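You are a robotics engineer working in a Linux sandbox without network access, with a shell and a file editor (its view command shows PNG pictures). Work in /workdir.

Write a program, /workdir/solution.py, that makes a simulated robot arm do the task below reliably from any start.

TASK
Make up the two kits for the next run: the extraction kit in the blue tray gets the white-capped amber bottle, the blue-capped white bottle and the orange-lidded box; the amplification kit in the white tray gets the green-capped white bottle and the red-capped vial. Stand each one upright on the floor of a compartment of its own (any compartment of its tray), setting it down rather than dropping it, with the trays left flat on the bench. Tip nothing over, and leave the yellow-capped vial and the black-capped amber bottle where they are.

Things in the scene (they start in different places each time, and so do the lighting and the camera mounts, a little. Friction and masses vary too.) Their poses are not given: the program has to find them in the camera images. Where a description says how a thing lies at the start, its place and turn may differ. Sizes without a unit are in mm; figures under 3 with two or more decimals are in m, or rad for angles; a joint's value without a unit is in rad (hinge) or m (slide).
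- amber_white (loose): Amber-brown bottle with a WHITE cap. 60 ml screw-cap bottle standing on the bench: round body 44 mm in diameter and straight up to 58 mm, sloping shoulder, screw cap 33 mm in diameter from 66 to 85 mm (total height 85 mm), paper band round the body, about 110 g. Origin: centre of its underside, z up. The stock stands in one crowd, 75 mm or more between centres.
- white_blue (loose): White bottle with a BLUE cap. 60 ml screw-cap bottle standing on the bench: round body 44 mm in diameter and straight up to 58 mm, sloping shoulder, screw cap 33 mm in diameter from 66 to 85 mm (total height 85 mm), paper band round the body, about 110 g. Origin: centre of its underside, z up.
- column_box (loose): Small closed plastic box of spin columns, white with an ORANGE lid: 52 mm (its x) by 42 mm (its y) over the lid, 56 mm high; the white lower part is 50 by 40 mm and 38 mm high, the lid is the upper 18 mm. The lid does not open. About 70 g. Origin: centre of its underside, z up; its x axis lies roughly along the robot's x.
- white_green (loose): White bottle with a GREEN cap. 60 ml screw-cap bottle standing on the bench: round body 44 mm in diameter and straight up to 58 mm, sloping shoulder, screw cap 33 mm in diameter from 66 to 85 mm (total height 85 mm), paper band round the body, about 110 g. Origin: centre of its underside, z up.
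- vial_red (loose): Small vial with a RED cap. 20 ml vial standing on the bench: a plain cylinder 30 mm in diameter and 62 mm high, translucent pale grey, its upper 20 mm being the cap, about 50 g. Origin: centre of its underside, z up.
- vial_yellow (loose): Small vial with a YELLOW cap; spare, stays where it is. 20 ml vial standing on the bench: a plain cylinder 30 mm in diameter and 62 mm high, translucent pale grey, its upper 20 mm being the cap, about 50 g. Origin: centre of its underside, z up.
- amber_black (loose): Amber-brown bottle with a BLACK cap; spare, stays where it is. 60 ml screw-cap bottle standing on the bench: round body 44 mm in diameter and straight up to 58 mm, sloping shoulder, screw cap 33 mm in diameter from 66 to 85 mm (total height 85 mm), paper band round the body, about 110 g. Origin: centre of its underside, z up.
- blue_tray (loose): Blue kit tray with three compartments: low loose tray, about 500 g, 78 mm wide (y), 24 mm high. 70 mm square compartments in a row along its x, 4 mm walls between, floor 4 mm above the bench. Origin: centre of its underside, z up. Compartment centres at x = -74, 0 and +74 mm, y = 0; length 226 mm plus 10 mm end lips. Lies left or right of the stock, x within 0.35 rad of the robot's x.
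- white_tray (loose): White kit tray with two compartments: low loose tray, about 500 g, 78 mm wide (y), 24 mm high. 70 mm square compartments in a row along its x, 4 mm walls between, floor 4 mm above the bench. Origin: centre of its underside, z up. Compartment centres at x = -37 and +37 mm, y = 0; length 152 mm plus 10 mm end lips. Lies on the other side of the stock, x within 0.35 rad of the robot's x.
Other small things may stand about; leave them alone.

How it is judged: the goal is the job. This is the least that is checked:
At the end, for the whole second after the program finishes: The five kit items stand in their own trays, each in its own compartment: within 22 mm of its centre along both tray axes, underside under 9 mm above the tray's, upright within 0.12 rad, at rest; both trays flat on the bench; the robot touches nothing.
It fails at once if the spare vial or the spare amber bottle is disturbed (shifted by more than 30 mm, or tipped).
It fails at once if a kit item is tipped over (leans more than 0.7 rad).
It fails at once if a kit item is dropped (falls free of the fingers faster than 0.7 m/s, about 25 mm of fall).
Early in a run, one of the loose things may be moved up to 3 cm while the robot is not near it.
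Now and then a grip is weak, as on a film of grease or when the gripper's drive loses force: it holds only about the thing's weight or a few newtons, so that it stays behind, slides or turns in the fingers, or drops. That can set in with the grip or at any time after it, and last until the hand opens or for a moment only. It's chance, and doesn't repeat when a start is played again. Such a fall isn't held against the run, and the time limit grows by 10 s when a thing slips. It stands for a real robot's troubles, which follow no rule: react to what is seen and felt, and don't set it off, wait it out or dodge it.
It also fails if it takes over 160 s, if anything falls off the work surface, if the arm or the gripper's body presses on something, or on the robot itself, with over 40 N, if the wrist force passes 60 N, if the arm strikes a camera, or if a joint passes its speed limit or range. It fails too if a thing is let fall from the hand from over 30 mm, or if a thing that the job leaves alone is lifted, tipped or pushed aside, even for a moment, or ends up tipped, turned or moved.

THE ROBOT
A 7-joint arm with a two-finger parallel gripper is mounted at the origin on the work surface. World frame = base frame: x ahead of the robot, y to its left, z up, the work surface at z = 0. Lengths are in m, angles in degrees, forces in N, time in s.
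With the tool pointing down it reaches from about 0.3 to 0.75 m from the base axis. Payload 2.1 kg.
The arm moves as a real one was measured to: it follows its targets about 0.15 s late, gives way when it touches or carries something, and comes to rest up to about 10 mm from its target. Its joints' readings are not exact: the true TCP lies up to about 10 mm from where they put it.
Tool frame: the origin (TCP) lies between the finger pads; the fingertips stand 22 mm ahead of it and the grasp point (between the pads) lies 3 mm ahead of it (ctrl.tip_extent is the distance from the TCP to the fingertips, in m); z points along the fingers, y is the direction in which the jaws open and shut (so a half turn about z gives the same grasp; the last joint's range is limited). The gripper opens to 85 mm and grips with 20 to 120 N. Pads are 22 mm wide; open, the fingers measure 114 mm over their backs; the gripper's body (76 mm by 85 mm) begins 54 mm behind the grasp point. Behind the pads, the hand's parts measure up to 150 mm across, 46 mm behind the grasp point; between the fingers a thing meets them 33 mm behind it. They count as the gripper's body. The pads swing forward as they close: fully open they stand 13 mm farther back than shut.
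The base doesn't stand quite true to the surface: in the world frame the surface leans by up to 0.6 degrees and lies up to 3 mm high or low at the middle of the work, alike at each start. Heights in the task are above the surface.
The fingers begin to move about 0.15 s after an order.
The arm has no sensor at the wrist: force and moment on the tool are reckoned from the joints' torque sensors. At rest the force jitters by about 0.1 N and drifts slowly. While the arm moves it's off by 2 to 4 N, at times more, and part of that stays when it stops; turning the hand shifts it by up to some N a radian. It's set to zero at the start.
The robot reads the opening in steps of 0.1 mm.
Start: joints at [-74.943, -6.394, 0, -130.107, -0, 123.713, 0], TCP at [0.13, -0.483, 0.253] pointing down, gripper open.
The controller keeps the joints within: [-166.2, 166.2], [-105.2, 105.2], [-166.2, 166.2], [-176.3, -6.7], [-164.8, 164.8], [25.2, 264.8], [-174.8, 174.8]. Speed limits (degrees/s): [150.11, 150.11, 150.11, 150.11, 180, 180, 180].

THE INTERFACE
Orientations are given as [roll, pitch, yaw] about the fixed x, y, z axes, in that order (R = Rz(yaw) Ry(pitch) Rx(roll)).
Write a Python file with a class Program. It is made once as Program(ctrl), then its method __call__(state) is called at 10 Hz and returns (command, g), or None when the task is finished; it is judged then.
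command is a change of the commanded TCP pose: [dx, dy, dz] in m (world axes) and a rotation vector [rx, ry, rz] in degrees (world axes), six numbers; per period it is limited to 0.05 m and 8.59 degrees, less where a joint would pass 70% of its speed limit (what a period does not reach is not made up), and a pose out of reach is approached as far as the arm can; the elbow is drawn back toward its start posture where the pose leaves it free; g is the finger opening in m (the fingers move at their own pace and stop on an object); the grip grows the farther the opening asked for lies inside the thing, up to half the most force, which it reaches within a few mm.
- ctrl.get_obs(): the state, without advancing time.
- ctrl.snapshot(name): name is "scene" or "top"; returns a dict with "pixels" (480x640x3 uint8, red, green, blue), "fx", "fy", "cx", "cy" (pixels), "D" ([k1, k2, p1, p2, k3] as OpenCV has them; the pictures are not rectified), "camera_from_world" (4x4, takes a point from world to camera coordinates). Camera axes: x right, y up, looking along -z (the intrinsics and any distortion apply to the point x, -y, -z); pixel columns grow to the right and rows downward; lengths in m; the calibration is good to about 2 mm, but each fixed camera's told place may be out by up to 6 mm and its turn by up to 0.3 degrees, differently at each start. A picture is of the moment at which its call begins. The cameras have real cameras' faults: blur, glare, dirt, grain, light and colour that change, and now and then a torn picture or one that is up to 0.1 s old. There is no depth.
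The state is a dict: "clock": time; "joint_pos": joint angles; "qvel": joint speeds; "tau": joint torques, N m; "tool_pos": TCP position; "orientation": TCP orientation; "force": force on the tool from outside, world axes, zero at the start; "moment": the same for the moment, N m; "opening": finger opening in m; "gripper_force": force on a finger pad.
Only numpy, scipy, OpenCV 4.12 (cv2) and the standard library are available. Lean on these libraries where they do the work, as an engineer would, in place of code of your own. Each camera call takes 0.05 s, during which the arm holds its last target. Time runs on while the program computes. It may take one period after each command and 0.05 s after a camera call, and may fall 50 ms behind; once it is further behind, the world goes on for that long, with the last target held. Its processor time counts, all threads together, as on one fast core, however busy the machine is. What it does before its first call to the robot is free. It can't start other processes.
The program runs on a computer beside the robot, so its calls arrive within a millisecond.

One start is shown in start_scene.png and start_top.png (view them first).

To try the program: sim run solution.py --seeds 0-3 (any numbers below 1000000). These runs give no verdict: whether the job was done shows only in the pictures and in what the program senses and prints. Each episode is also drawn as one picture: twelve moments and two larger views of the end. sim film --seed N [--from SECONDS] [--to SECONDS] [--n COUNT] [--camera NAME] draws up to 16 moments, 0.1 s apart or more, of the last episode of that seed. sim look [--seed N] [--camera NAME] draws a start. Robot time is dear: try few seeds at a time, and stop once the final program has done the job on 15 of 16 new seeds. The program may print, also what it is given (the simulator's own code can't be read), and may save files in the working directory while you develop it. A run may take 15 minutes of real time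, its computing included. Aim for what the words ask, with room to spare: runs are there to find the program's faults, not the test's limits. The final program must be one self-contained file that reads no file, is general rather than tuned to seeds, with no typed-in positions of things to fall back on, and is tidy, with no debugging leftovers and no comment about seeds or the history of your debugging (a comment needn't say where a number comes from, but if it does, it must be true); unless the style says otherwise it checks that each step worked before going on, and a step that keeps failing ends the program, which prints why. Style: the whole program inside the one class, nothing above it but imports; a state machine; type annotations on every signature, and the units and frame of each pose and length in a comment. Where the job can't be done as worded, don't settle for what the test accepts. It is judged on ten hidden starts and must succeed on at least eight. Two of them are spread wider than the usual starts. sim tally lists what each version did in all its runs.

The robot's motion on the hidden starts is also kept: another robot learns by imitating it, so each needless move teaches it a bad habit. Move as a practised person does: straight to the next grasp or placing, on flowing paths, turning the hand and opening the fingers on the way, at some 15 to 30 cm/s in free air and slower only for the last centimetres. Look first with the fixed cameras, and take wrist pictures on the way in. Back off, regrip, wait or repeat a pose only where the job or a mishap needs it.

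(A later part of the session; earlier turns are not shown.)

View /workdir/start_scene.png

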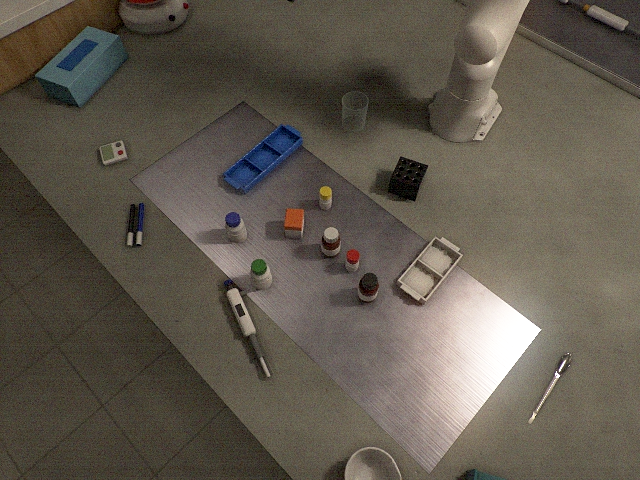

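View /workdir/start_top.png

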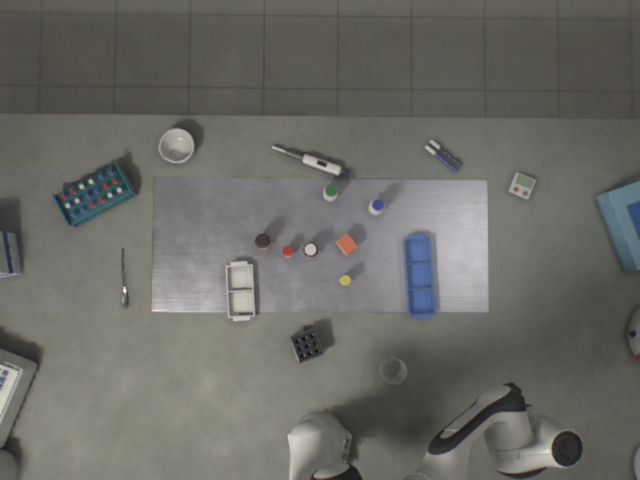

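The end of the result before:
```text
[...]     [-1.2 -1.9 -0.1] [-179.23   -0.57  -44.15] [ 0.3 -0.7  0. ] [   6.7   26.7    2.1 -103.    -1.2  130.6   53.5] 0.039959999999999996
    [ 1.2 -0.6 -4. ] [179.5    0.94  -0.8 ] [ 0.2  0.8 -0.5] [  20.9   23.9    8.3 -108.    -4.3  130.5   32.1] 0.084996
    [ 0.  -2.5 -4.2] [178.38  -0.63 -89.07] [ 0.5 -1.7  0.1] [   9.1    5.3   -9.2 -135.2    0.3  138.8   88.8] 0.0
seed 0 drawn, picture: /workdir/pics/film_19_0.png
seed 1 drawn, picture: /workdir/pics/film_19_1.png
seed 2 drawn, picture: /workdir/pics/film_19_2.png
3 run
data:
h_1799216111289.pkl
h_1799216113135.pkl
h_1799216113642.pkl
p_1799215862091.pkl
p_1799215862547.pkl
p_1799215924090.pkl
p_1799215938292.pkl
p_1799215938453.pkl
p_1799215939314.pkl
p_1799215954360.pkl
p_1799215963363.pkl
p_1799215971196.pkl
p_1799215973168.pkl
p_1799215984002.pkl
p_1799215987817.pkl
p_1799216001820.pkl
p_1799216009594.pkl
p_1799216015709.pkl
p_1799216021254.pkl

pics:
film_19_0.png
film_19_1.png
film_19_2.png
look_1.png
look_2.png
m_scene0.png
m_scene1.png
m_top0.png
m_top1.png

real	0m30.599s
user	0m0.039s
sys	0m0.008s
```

```bash
cd /workdir; cat > common.py <<'E'
import pickle,glob,cv2,numpy as np
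from scipy.spatial.transform import Rotation as R
def proj(d,P):
    P=np.atleast_2d(P).astype(float); T=d['camera_from_world']; c=(P@T[:3,:3].T+T[:3,3])*[1,-1,-1]
    K=np.array([[d['fx'],0,d['cx']],[0,d['fy'],d['cy']],[0,0,1]])
    return cv2.projectPoints(c,np.zeros(3),np.zeros(3),K,np.array(d['D']))[0][:,0]
def back(d,uv,z):
    K=np.array([[d['fx'],0,d['cx']],[0,d['fy'],d['cy']],[0,0,1]])
    n=cv2.undistortPoints(np.array(uv,float).reshape(-1,1,2),K,np.array(d['D']))[:,0]
    T=np.linalg.inv(d['camera_from_world']); r=np.c_[n[:,0],-n[:,1],-np.ones(len(n))]@T[:3,:3].T
    return T[:3,3]+r*((z-T[2,3])/r[:,2])[:,None]
E
cat > v.py <<'E'
from common import *
log,pics=pickle.load(open(sorted(glob.glob('data/h_*'))[0],'rb'))
for n in ('top','scene'):
    ims=[]
    for d in [p for p in pics if p['name']==n][1:]:
        print(np.linalg.inv(d['camera_from_world'])[:3,3])
        st=d['st'];Rm=R.from_euler('xyz',st['orientation'],degrees=True).as_matrix()
        u=proj(d,st['tool_pos']-Rm[:,2]*.12)[0]; S=3 if n=='scene' else 4; W=510//S
        M=np.array([[S,0,-(u[0]-W/2)*S],[0,S,-(u[1]-W/2)*S]])
        im=cv2.warpAffine(d['pixels'][:,:,::-1],M,(510,510),flags=cv2.INTER_CUBIC)
        for k in (0,.1,.2,.3):
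            q=proj(d,st['tool_pos']-Rm[:,2]*k)[0]; q=M@np.r_[q,1]; cv2.circle(im,tuple(q.astype(int)),2,(0,0,255),-1)
        ims.append(im)
    cv2.imwrite(f'pics/h_{n}.png',np.vstack([np.hstack(ims[:3]),np.hstack(ims[3:])]))
for st,p,yaw,g in log[:70]: print(round(st['clock'],2),np.round(p*1000,1),np.round((st['tool_pos']-p)*1000,1),np.round(st['orientation'],1),round(yaw,1),np.round(st['force'],1),round(st['opening'],4))
E
python3 v.py
```

View /workdir/pics/h_top.png

View /workdir/pics/h_scene.png

View /workdir/pics/film_19_0.png

```text
[0.44519476 0.0160199  1.72719162]
[0.44519476 0.0160199  1.72719162]
[0.44519476 0.0160199  1.72719162]
[0.44519476 0.0160199  1.72719162]
[0.44519476 0.0160199  1.72719162]
[0.44519476 0.0160199  1.72719162]
[0.91703737 0.38220543 0.97858138]
[0.91703737 0.38220543 0.97858138]
[0.91703737 0.38220543 0.97858138]
[0.91703737 0.38220543 0.97858138]
[0.91703737 0.38220543 0.97858138]
[0.91703737 0.38220543 0.97858138]
0.0 [ 131.7 -481.2  252.3] [-1.9 -1.1  0.6] [-180.     0.   -74.9] -74.8 [0. 0. 0.] 0.0854
0.2 [ 137.2 -478.1  250.6] [-7.5 -4.2  2.4] [-180.     0.   -74.9] -74.2 [-0.  -0.  -0.1] 0.0854
0.3 [ 146.  -473.1  247.7] [-16.   -9.1   5.1] [ 1.80e+02  1.00e-01 -7.49e+01] -73.4 [-0.3  0.7  0.2] 0.085
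0.4 [ 157.7 -466.4  244. ] [-24.9 -13.9   7.8] [180.    0.2 -74.5] -72.3 [-0.6  0.6  0.5] 0.085
0.5 [ 171.9 -458.3  239.4] [-32.  -17.6   9.7] [179.9   0.5 -73.6] -71.0 [-1.   0.2  0.7] 0.085
0.6 [ 188.2 -449.   234.2] [-37.5 -20.   11.3] [179.8   1.  -72.4] -69.5 [ 0.5  0.1 -1.3] 0.085
0.7 [ 206.4 -438.7  228.3] [-42.  -22.3  12.7] [179.7   1.3 -71.1] -67.8 [-1.3 -1.1 -1.6] 0.085
0.8 [ 226.  -427.5  222. ] [-45.9 -24.7  13.9] [179.6   1.5 -69.6] -65.9 [-0.6  0.1 -0.3] 0.085
0.9 [ 246.7 -415.7  215.4] [-49.2 -26.3  15. ] [179.4   1.5 -67.9] -64.0 [0.4 1.7 1.1] 0.085
1.0 [ 268.1 -403.5  208.5] [-51.8 -27.   16.3] [179.4   1.4 -66.1] -62.0 [-0.5  0.2  0.9] 0.085
1.1 [ 289.9 -391.1  201.5] [-53.8 -26.8  18. ] [179.3   1.3 -64.3] -60.0 [ 1.1  0.2 -1. ] 0.085
1.2 [ 311.6 -378.8  194.5] [-55.  -26.2  19.3] [179.3   1.1 -62.3] -57.9 [0.3 1.3 1.1] 0.085
1.3 [ 333.1 -366.6  187.6] [-55.3 -25.6  19.8] [179.3   1.  -60.3] -55.9 [0.  1.9 2.1] 0.085
1.4 [ 353.8 -354.8  180.9] [-54.6 -24.6  19.4] [179.3   0.9 -58.3] -54.0 [ 1.3 -0.3  0.4] 0.085
1.5 [ 373.4 -343.6  174.6] [-53.4 -22.4  17.9] [179.5   0.8 -56.3] -52.2 [ 1.   1.4 -0.1] 0.085
1.6 [ 391.5 -333.3  168.8] [-51.3 -19.6  16.5] [179.7   0.7 -54.5] -50.5 [ 1.5  1.3 -0.4] 0.085
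1.7 [ 407.9 -324.   163.5] [-47.7 -16.7  15.7] [-180.     0.6  -52.7] -48.9 [ 1.1  1.2 -0. ] 0.085
1.8 [ 422.1 -315.9  159. ] [-43.  -13.5  15. ] [-179.6    0.6  -51.1] -47.6 [ 0.1  2.5 -1. ] 0.085
1.9 [ 433.8 -309.2  155.2] [-37.6 -10.3  13.5] [-179.4    0.6  -49.6] -46.5 [2.5 0.5 0. ] 0.085
2.0 [ 442.5 -304.2  152.4] [-31.6  -7.1  11.2] [-179.4    0.6  -48.2] -45.7 [1.6 2.  1.6] 0.085
2.1 [ 448.1 -301.1  150.6] [-24.5  -3.5   8.5] [-179.3    0.7  -47. ] -45.2 [ 1.3  2.2 -1.3] 0.085
2.2 [ 450. -300.  150.] [-16.3   0.6   5.5] [-179.3    0.7  -46. ] -45.0 [ 1.8  1.3 -1.4] 0.085
2.3 [ 450. -300.  150.] [-8.9  4.4  2.9] [-179.3    0.8  -45.3] -45.0 [ 0.6  3.3 -0.1] 0.085
2.4 [ 450. -300.  150.] [-4.6  6.3  1.4] [-179.3    0.8  -44.8] -45.0 [ 1.9  3.8 -0.8] 0.085
2.5 [ 450. -300.  150.] [-3.4  5.9  1. ] [-179.3    0.8  -44.8] -45.0 [ 0.3  3.6 -0.9] 0.085
2.6 [ 450. -300.  150.] [-3.9  4.6  1.1] [-179.4    0.8  -44.9] -45.0 [ 0.7  3.8 -1.1] 0.085
2.7 [ 450. -300.  150.] [-4.2  3.9  1.1] [-179.4    0.8  -45. ] -45.0 [ 0.7  3.7 -0.8] 0.085
2.8 [ 450. -300.  150.] [-4.2  3.9  1. ] [-179.5    0.8  -45. ] -45.0 [ 0.6  4.2 -1.2] 0.085
2.9 [ 450. -300.  150.] [-4.1  4.   0.9] [-179.6    0.8  -44.9] -45.0 [ 0.3  3.9 -0.9] 0.085
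3.0 [ 450. -300.  150.] [-4.1  3.9  0.8] [-179.6    0.8  -44.9] -45.0 [ 0.1  3.6 -0.9] 0.085
3.1 [ 450. -300.  150.] [-4.2  3.7  0.8] [-179.7    0.8  -44.9] -45.0 [ 0.   4.  -0.4] 0.085
3.2 [ 450. -300.  150.] [-4.3  3.5  0.7] [-179.7    0.7  -44.9] -45.0 [ 0.6  4.  -0.2] 0.085
3.3 [ 453.  -297.   149.8] [-7.3  0.4  0.9] [-179.8    0.7  -44.9] -44.1 [ 0.5  3.7 -0.4] 0.085
3.5 [ 461.1 -288.9  149.3] [-15.4  -7.9   1.4] [-179.9    0.7  -44.9] -41.7 [ 0.5  4.  -0.5] 0.085
3.6 [ 473.4 -276.6  148.4] [-26.5 -18.8   2.4] [-179.9    0.7  -44.7] -38.0 [ 1.3  2.6 -0.8] 0.0795
3.7 [ 488.9 -261.1  147.4] [-37.1 -28.6   3.9] [-179.9    0.6  -43.7] -33.3 [ 0.2  1.3 -2.4] 0.0658
3.8 [ 506.4 -243.6  146.2] [-44.6 -35.2   5.3] [-179.8    0.5  -41.3] -28.1 [ 0.4  2.9 -0.9] 0.06
3.9 [ 525. -225.  145.] [-48.6 -37.9   6.2] [-179.6    0.4  -37.7] -22.5 [0.5 1.6 0.8] 0.06
4.0 [ 543.6 -206.4  143.8] [-49.9 -38.1   6.7] [-1.794e+02  1.000e-01 -3.310e+01] -16.9 [ 1.1  3.2 -1.4] 0.06
4.1 [ 561.1 -188.9  142.6] [-48.9 -36.7   6.7] [-179.4   -0.2  -28. ] -11.7 [ 1.7  3.2 -0.9] 0.06
4.2 [ 576.6 -173.4  141.6] [-45.3 -33.5   6.4] [-179.3   -0.6  -22.6] -7.0 [ 0.8  1.8 -0.2] 0.06
4.3 [ 588.9 -161.1  140.7] [-38.9 -28.2   5.7] [-179.3   -1.   -17.3] -3.3 [1.4 3.6 0.1] 0.06
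4.4 [ 597.  -153.   140.2] [-29.7 -20.4   4.6] [-179.4   -1.5  -12.3] -0.9 [2.2 3.5 0.2] 0.06
4.5 [ 600. -150.  140.] [-18.6 -10.    3.1] [-179.4   -1.6   -8. ] 0.0 [2.8 3.2 0.5] 0.06
4.6 [ 600. -150.  140.] [-8.1 -0.7  1.8] [-179.5   -1.6   -4.7] 0.0 [0.9 4.3 1.3] 0.06
4.7 [ 600. -150.  140.] [-1.9  4.3  0.7] [-179.4   -1.5   -2.7] 0.0 [ 1.1  5.1 -0.3] 0.06
4.8 [ 600. -150.  140.] [0.2 4.7 0.1] [-179.4   -1.4   -1.7] 0.0 [2.2 6.  0.8] 0.06
4.9 [ 600. -150.  140.] [-0.   2.2 -0. ] [-179.5   -1.3   -1.3] 0.0 [1.3 4.9 1.7] 0.06
5.0 [ 600. -150.  140.] [-0.3  0.5 -0.1] [-179.7   -1.2   -1.2] 0.0 [1.2 3.7 0.4] 0.06
5.1 [ 600. -150.  140.] [-0.3  0.2 -0.3] [-179.9   -1.2   -1. ] 0.0 [1.9 4.9 0.9] 0.06
5.2 [ 600. -150.  140.] [-0.1  0.4 -0.5] [180.   -1.1  -0.9] 0.0 [2.  5.6 1.7] 0.06
5.3 [ 600. -150.  140.] [-0.   0.2 -0.7] [179.8  -1.1  -0.8] 0.0 [1.6 6.  1.6] 0.06
5.4 [ 600. -150.  140.] [-0.1 -0.5 -0.8] [179.6  -1.   -0.7] 0.0 [1.9 5.6 2.2] 0.06
5.5 [ 600. -150.  140.] [-0.1 -1.2 -0.9] [179.5  -1.   -0.7] 0.0 [1.3 5.  1.5] 0.06
5.6 [ 597.4 -147.8  140. ] [ 2.5 -3.8 -1. ] [179.3  -1.   -0.6] 0.7 [0.6 5.7 1.4] 0.06
5.8 [ 590.  -141.7  140. ] [ 10.  -10.2  -1.2] [179.2  -0.9  -0.5] 2.5 [0.6 4.9 1.6] 0.06
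5.9 [ 578.7 -132.3  140. ] [ 21.3 -18.8  -1.4] [179.2  -0.9  -0.2] 5.3 [0.1 5.2 1.1] 0.06
6.0 [ 564.3 -120.3  140. ] [ 34.5 -27.4  -3. ] [179.4  -0.6   0.9] 8.9 [0.3 3.3 1.1] 0.06
6.1 [ 547.5 -106.3  140. ] [ 45.  -34.1  -6.7] [179.6   0.    2.9] 13.1 [ 2.2  4.6 -1.9] 0.06
6.2 [529.2 -91.  140. ] [ 51.3 -38.5  -9. ] [179.9   1.    5.7] 17.7 [ 0.6  5.4 -0.3] 0.06
6.3 [510. -75. 140.] [ 54.5 -40.6  -8.7] [-179.8    1.8    9.3] 22.5 [ 1.8  5.4 -0.8] 0.06
6.4 [490.8 -59.  140. ] [ 55.8 -40.7  -7.1] [-179.5    2.1   13.5] 27.3 [1.  5.6 0.7] 0.06
6.5 [472.5 -43.7 140. ] [ 54.7 -39.3  -6.2] [-179.3    2.3   18. ] 31.9 [2.2 4.6 0.5] 0.06
6.6 [455.7 -29.7 140. ] [ 51.2 -36.6  -6.2] [-179.     2.3   22.7] 36.1 [ 2.2  5.2 -0.3] 0.06
6.7 [441.3 -17.7 140. ] [ 45.6 -32.6  -6.4] [-178.9    2.3   27.4] 39.7 [-0.4  4.9  0.3] 0.06
6.8 [430.   -8.3 140. ] [ 38.3 -27.4  -6.4] [-178.7    2.2   31.8] 42.5 [ 2.8  6.5 -0.3] 0.06
6.9 [422.6  -2.2 140. ] [ 28.9 -20.8  -6.1] [-178.7    2.1   35.8] 44.3 [ 1.5  6.2 -1.4] 0.06
7.0 [420.   0. 140.] [ 17.7 -12.8  -5.5] [-178.8    2.    39.2] 45.0 [2.1 6.  0.5] 0.06
7.1 [420.   0. 140.] [ 7.3 -5.6 -4.6] [-178.9    1.9   41.8] 45.0 [-1.2  6.3  0.2] 0.06
7.2 [420.   0. 140.] [ 1.3 -1.7 -3.6] [-179.2    1.7   43.4] 45.0 [-0.3  5.7 -0.3] 0.06
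```

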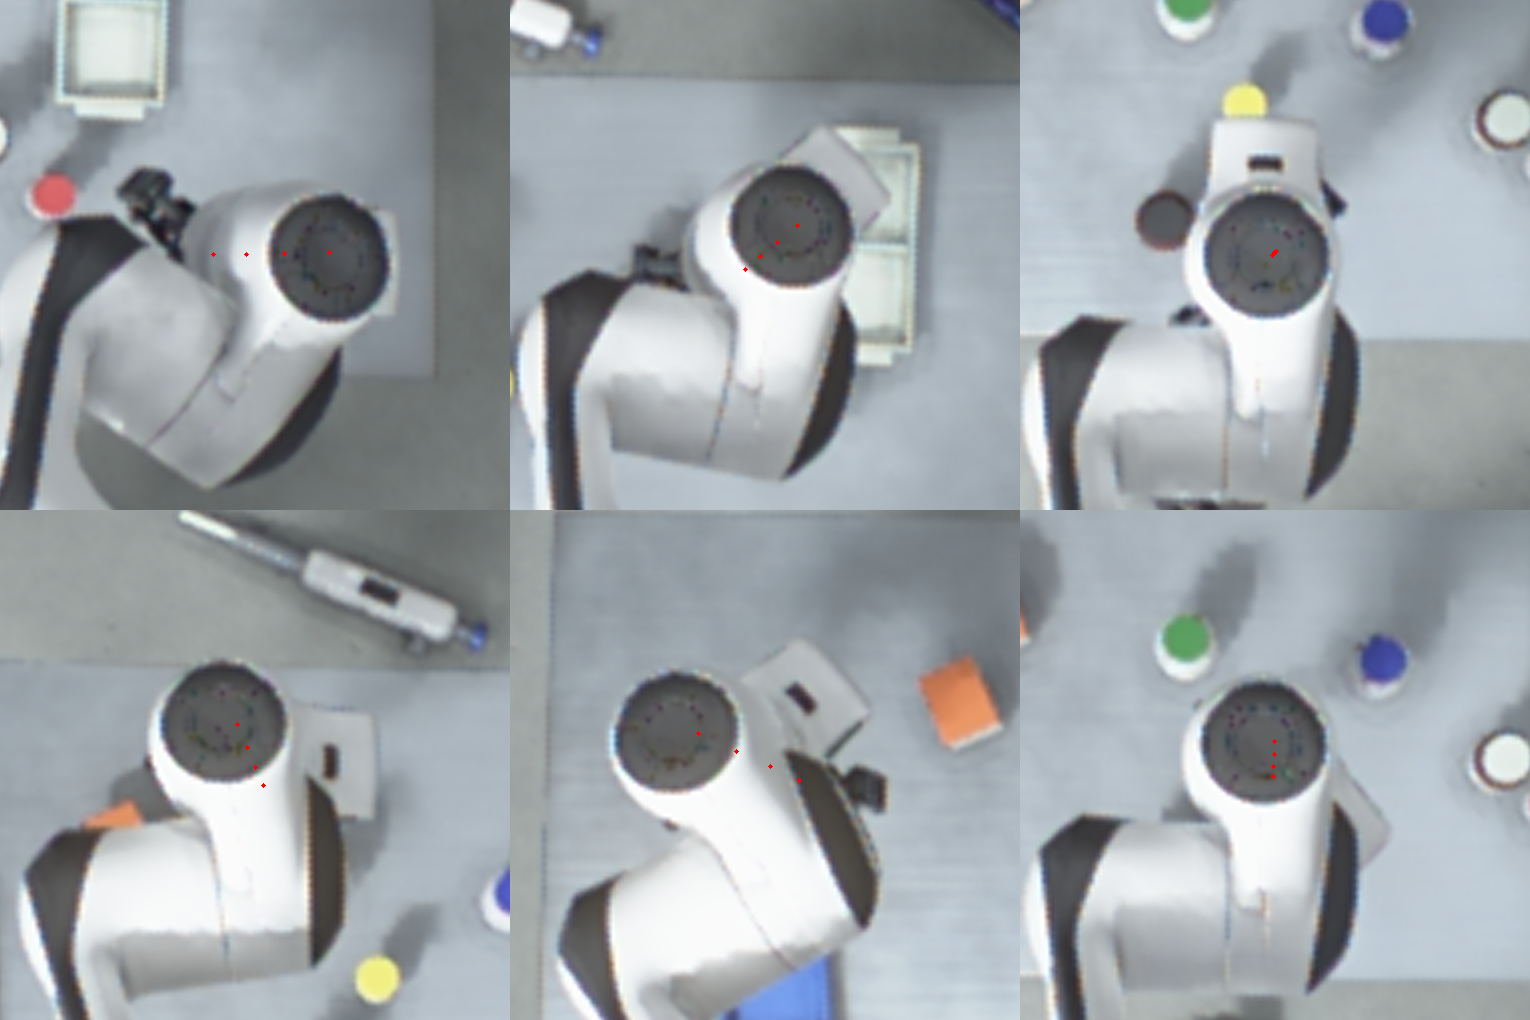

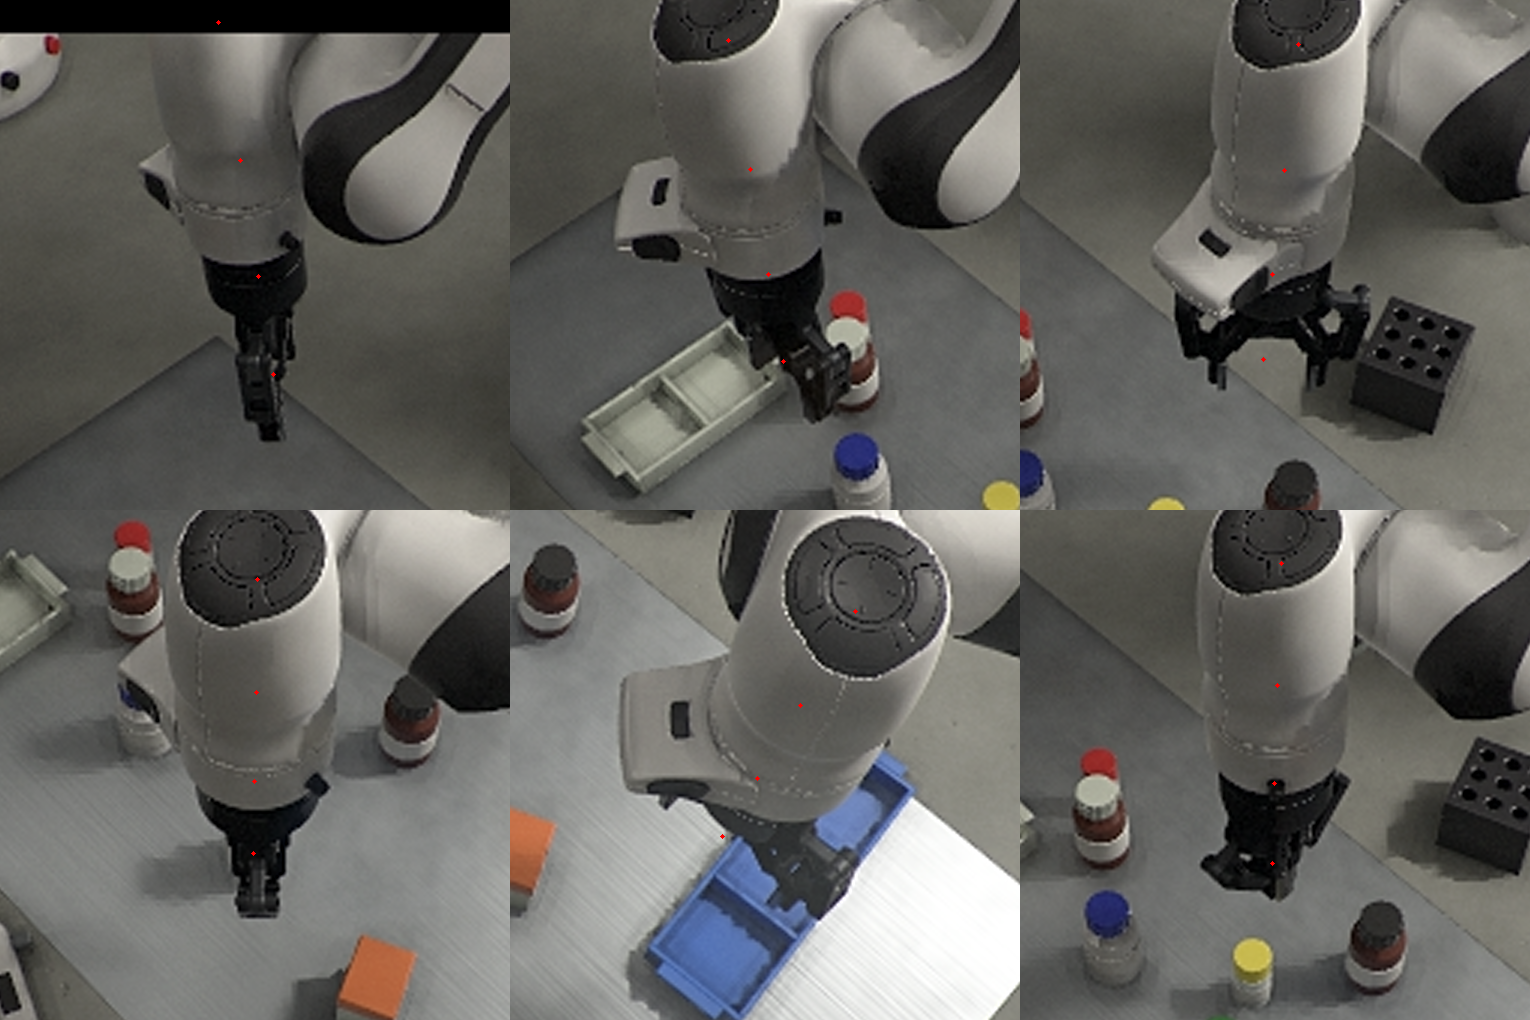

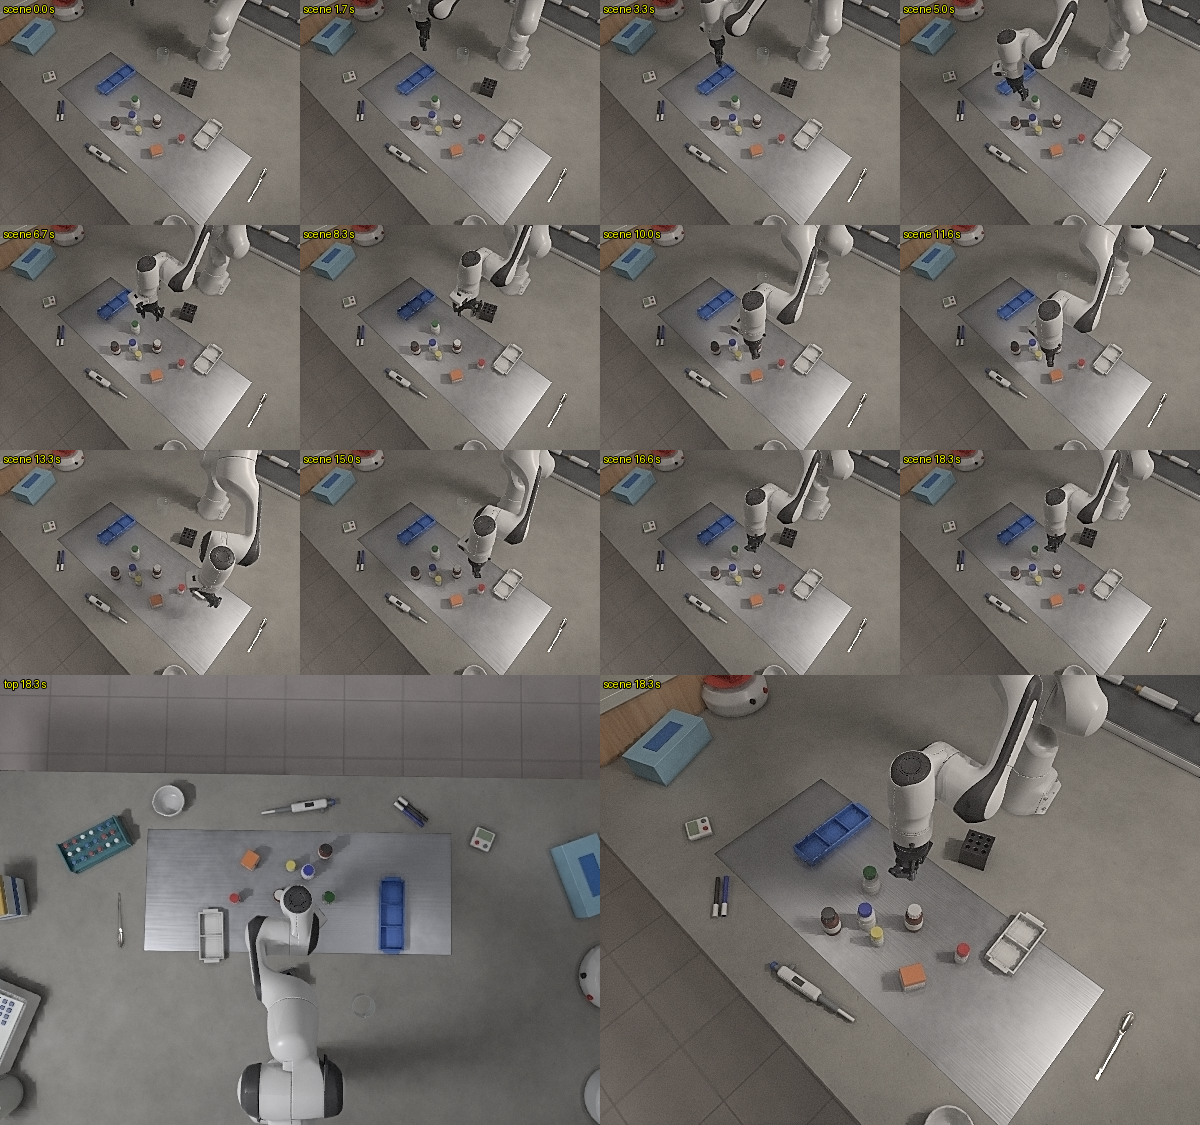

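```bash
cd /workdir; cat >> common.py <<'E'
DH=[(0,.333,0),(0,0,-90),(0,.316,90),(.0825,0,90),(-.0825,.384,-90),(0,0,90),(.088,0,90)]
def fk(q):
    T=np.eye(4);out=[]
    for (a,d,al),t in zip(DH,np.radians(q)):
        al=np.radians(al);ca,sa,c,s=np.cos(al),np.sin(al),np.cos(t),np.sin(t)
        T=T@np.array([[c,-s,0,a],[s*ca,c*ca,-sa,-d*sa],[s*sa,c*sa,ca,d*ca],[0,0,0,1]]);out.append(T)
    return out
E
cat > v.py <<'E'
from common import *
np.set_printoptions(precision=4,suppress=True,linewidth=160)
log,pics=pickle.load(open(sorted(glob.glob('data/h_*'))[0],'rb'))
for d in pics[::4]:
    st=d['st'];T=fk(st['joint_pos'])[-1]
    print(T[:3,:3].T@(st['tool_pos']-T[:3,3]), R.from_matrix(T[:3,:3].T@R.from_euler('xyz',st['orientation'],degrees=True).as_matrix()).as_euler('xyz',degrees=True))
# rectified mat corners for each start
rows=[]
for k in (0,1):
  for c in [(.32,-.45),(.72,-.45),(.72,.5),(.32,.5)]:
    row=[]
    for f in sorted(glob.glob('data/p_*')):
        ds=pickle.load(open(f,'rb'))[k::2]; d=ds[0]
        im=np.median([x['pixels'] for x in ds],0).astype(np.uint8)
        g=np.arange(-50,50)*.001
        P=np.stack(np.broadcast_arrays(c[0]-g[:,None],c[1]-g[None],0),-1)
        m=proj(d,P.reshape(-1,3)).reshape(100,100,2).astype(np.float32)
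        r=cv2.remap(im,m,None,cv2.INTER_LINEAR);r=cv2.normalize(r,None,0,255,cv2.NORM_MINMAX); r[50,::3]=r[::3,50]=(255,0,0);row.append(r)
    rows.append(np.hstack(row))
cv2.imwrite('pics/t.png',np.vstack(rows)[:,:,::-1])
E
python3 v.py
```

View /workdir/pics/t.png

```text
[ 0.     -0.      0.2584] [0. 0. 0.]
[ 0.     -0.      0.2584] [0. 0. 0.]
[-0.     -0.      0.2584] [ 0. -0.  0.]
[-0.      0.      0.2584] [ 0. -0.  0.]
```

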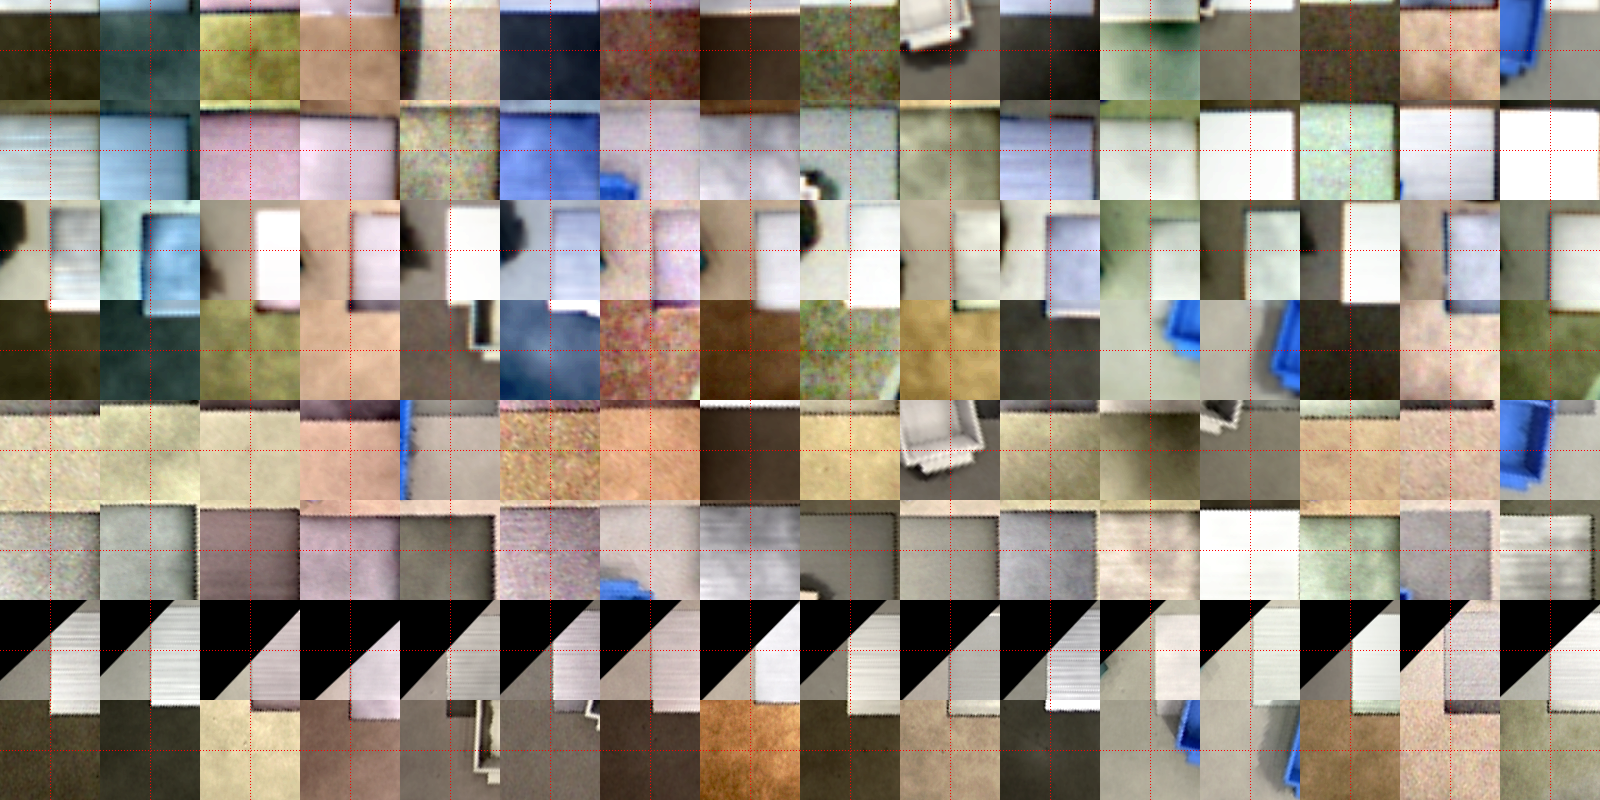

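```bash
cd /workdir; cat > cal.py <<'E'
from common import *
from scipy.optimize import least_squares
from scipy.ndimage import map_coordinates as mc, gaussian_filter1d as gf
np.set_printoptions(precision=2,suppress=True,linewidth=170)
def adj(d,e):
    T=np.linalg.inv(d['camera_from_world']).copy(); T[:3,3]+=e[:3]*1e-3; T[:3,:3]=R.from_rotvec(e[3:]*1e-3).as_matrix()@T[:3,:3]
    return {**d,'camera_from_world':np.linalg.inv(T)}
def edges(d,P,N,rng,signed):
    g=d['pixels'].astype(float).mean(2); s=np.linspace(-rng,rng,61)
    uv=proj(d,(P[:,None]+s[None,:,None]*N[:,None]).reshape(-1,3)).reshape(len(P),-1,2)
    v=gf(mc(g,[uv[...,1],uv[...,0]],order=1,mode='nearest'),1.5,axis=1,order=1)
    if not signed: v=abs(v)
    k=v.argmax(1); return uv[np.arange(len(P)),k], v.max(1)
def matfit(d):
    t=np.linspace(0.03,.97,60);P=[];N=[]
    for x in(.36,.76): P+=[[x,-.5+u,0] for u in t];N+=[[1,0,0]]*60
    for y in(-.5,.5): P+=[[.36+.4*u,y,0] for u in t];N+=[[0,1,0]]*60
    P=np.array(P);N=np.array(N);uv,w=edges(d,P,N,.016,False)
    f=lambda e:np.r_[((back(adj(d,e),uv,0)-P)*N).sum(1)*1e3/3,e/3]
    return least_squares(f,np.zeros(6),loss='cauchy',f_scale=.5).x
th=np.linspace(0,2*np.pi,48,endpoint=False)
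def W(q):
    T=fk(q);M=np.eye(4);M[:3,3]=T[6][:3,3];M[:3,2]=-T[6][:3,2];M[:3,0]=T[5][:3,0];M[:3,1]=np.cross(M[:3,2],M[:3,0]);return M
def outline(s,th):
    B=np.cos(np.outer(th,np.arange(4)));r=B@s[:4]*1e-3;h=B@s[4:8]*1e-3
    return np.c_[r*np.cos(th),r*np.sin(th),h]
if __name__=='__main__':
  runs=[]
  for f in sorted(glob.glob('data/h_*')):
    pics=pickle.load(open(f,'rb'))[1]; e={d['name']:matfit(d) for d in pics[:2]};print(e)
    runs.append([adj(d,e[d['name']]) for d in pics])
  x=np.r_[35,0,0,0,70,0,0,0,np.zeros(7*len(runs))]
  for it,rng in enumerate((.02,.012,.006)):
    obs=[]
    for i,r in enumerate(runs):
      for d in r:
        M=W(d['st']['joint_pos']+np.degrees(x[8+7*i:15+7*i]*1e-3));P=outline(x,th)@M[:3,:3].T+M[:3,3]
        u=proj(d,M[:3,3]+M[:3,2]*.07)[0]
        if not(25<u[0]<615 and 25<u[1]<455):continue
        N=np.c_[np.cos(th),np.sin(th),0*th]@M[:3,:3].T
        uv,w=edges(d,P,N,rng,True);ok=w>.4*np.percentile(w,75);obs.append((i,d,uv,ok))
    def f(x,split=False):
      out=[]
      for i,d,uv,ok in obs:
        M=W(d['st']['joint_pos']+np.degrees(x[8+7*i:15+7*i]*1e-3));p=proj(d,outline(x,th)@M[:3,:3].T+M[:3,3])
        t=np.roll(p,-1,0)-np.roll(p,1,0);n=np.c_[t[:,1],-t[:,0]];n/=np.linalg.norm(n,axis=1)[:,None]
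        out.append(((uv-p)*n).sum(1)[ok])
      return out if split else np.concatenate(out+[x[8:]/5])
    x=least_squares(f,x,loss='soft_l1',f_scale=.4).x;print(x[:8]);print(x[8:].reshape(-1,7))
  print(np.array([np.median(abs(o)) for o in f(x,True)]))
  for i,r in enumerate(runs):
    for d in r[::2]:
      q=d['st']['joint_pos'];a=fk(q)[-1];b=fk(q+np.degrees(x[8+7*i:15+7*i]*1e-3))[-1]
      print(i,d['st']['tool_pos'],((b-a)@[0,0,.2584,1])[:3]*1e3,'tilt part',((b-a)@[0,0,.33,0])[:3]*1e3)
  ims=[]
  for i,d,uv,ok in obs[:24]:
    M=W(d['st']['joint_pos']+np.degrees(x[8+7*i:15+7*i]*1e-3));p=proj(d,outline(x,th)@M[:3,:3].T+M[:3,3]);u=p.mean(0)
    A=np.array([[4,0,125-4*u[0]],[0,4,125-4*u[1]]]);im=cv2.warpAffine(d['pixels'][:,:,::-1],A,(250,250),flags=cv2.INTER_CUBIC)
    for a in p: cv2.circle(im,tuple((A@np.r_[a,1]).astype(int)),1,(0,0,255),-1)
    ims.append(im)
  cv2.imwrite('pics/t.png',np.vstack([np.hstack(ims[k:k+6]) for k in range(0,24,6)]))
E
python3 cal.py
```

View /workdir/pics/t.png

```text
{'top': array([  0.05,  79.49,   2.81, -47.34,  -2.17,  -4.67]), 'scene': array([-5.73, -1.76,  4.88,  1.3 , -2.99, -1.51])}
{'top': array([-0.21, -0.5 , -7.68, -0.61,  1.17, -1.37]), 'scene': array([-4.77, -0.41,  1.05, -3.12, -9.19,  0.25])}
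{'top': array([-0.36,  0.49, -0.07, -0.37, -0.2 ,  3.92]), 'scene': array([-5.02, -0.64, -0.5 ,  1.18, -7.36,  0.22])}
[33.64  0.08 -0.01  0.73 66.99 -8.5  -0.29 -1.07]
[[ 0.91 -1.88 -0.29  0.17  8.24 -2.19 -0.  ]
 [-0.81 -1.78  2.14 -0.32  3.16  0.86  0.  ]
 [-0.91  0.6  -0.62  7.02  2.53  1.29  0.  ]]
[33.79 -0.34  0.2   0.79 67.2  -8.8  -0.33 -1.26]
[[ 1.62  1.02 -1.25  3.01 10.   -0.67 -0.  ]
 [-0.69 -0.22  2.2   1.2   3.65 -0.7  -0.  ]
 [-0.83  1.64 -0.55  8.13  2.67 -0.35  0.  ]]
[33.83 -0.41  0.22  0.8  67.47 -8.73 -0.32 -1.25]
[[ 1.44  1.23 -2.2   3.08  4.7  -1.1  -0.  ]
 [-0.69  0.02  2.42  0.95  4.86 -1.38 -0.  ]
 [-1.07  2.22 -0.32  8.16  2.55  0.07  0.  ]]
[1.52 1.86 1.72 0.39 1.81 0.24 2.21 0.22 1.77 0.29 2.08 0.18 0.43 0.23 0.36 0.58 0.54 0.24 0.53 0.58 0.78 0.28 0.46 0.45 0.3  0.26 0.31 0.54 0.25 0.33 0.37 0.35 0.3
 0.61 0.34 0.25]
0 [ 0.13 -0.48  0.25] [ 0.64 -0.72  0.68] tilt part [1.39 0.11 0.  ]
0 [ 0.45 -0.3   0.15] [ 0.85 -0.46  0.49] tilt part [0.76 0.75 0.01]
0 [ 0.6  -0.15  0.14] [ 0.8  -0.22  0.37] tilt part [ 0.34  0.84 -0.  ]
0 [ 0.42 -0.    0.14] [1.1  0.25 0.58] tilt part [ 0.3   1.14 -0.01]
0 [0.65 0.1  0.14] [0.79 0.22 0.43] tilt part [0.09 0.88 0.01]
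0 [0.55 0.3  0.14] [0.69 0.45 0.38] tilt part [-0.31  0.89 -0.  ]
0 [ 0.5  -0.    0.14] [1.03 0.05 0.51] tilt part [ 0.27  0.9  -0.02]
1 [ 0.13 -0.48  0.25] [1.6  0.41 0.3 ] tilt part [1.16 0.47 0.  ]
1 [ 0.45 -0.3   0.15] [0.92 1.22 0.3 ] tilt part [0.54 1.09 0.01]
1 [ 0.6  -0.15  0.14] [0.47 1.62 0.36] tilt part [ 0.17  1.41 -0.01]
1 [ 0.42 -0.    0.14] [0.13 1.12 0.21] tilt part [-0.14  0.89 -0.  ]
1 [0.65 0.1  0.14] [-0.22  1.83  0.3 ] tilt part [-0.39  1.54  0.  ]
1 [0.55 0.3  0.14] [-0.8   1.6   0.36] tilt part [-0.87  1.25  0.01]
1 [ 0.5  -0.    0.14] [0.11 1.42 0.22] tilt part [-0.15  1.12 -0.01]
2 [ 0.13 -0.48  0.25] [ 0.55 -3.08  2.6 ] tilt part [ 1.2  -1.73  0.01]
2 [ 0.45 -0.3   0.15] [ 2.68 -2.37  2.17] tilt part [ 2.04 -0.51 -0.01]
2 [ 0.6  -0.15  0.14] [ 3.02 -1.52  2.13] tilt part [2.04 0.19 0.04]
2 [ 0.42 -0.    0.14] [ 3.82 -0.19  2.18] tilt part [ 2.01  0.68 -0.04]
2 [0.65 0.1  0.14] [ 3.21 -0.14  2.14] tilt part [1.86 0.89 0.04]
2 [0.55 0.3  0.14] [3.18 0.95 2.08] tilt part [ 1.38  1.54 -0.03]
2 [ 0.5  -0.    0.14] [ 3.69 -0.47  2.09] tilt part [ 1.99  0.44 -0.05]
```

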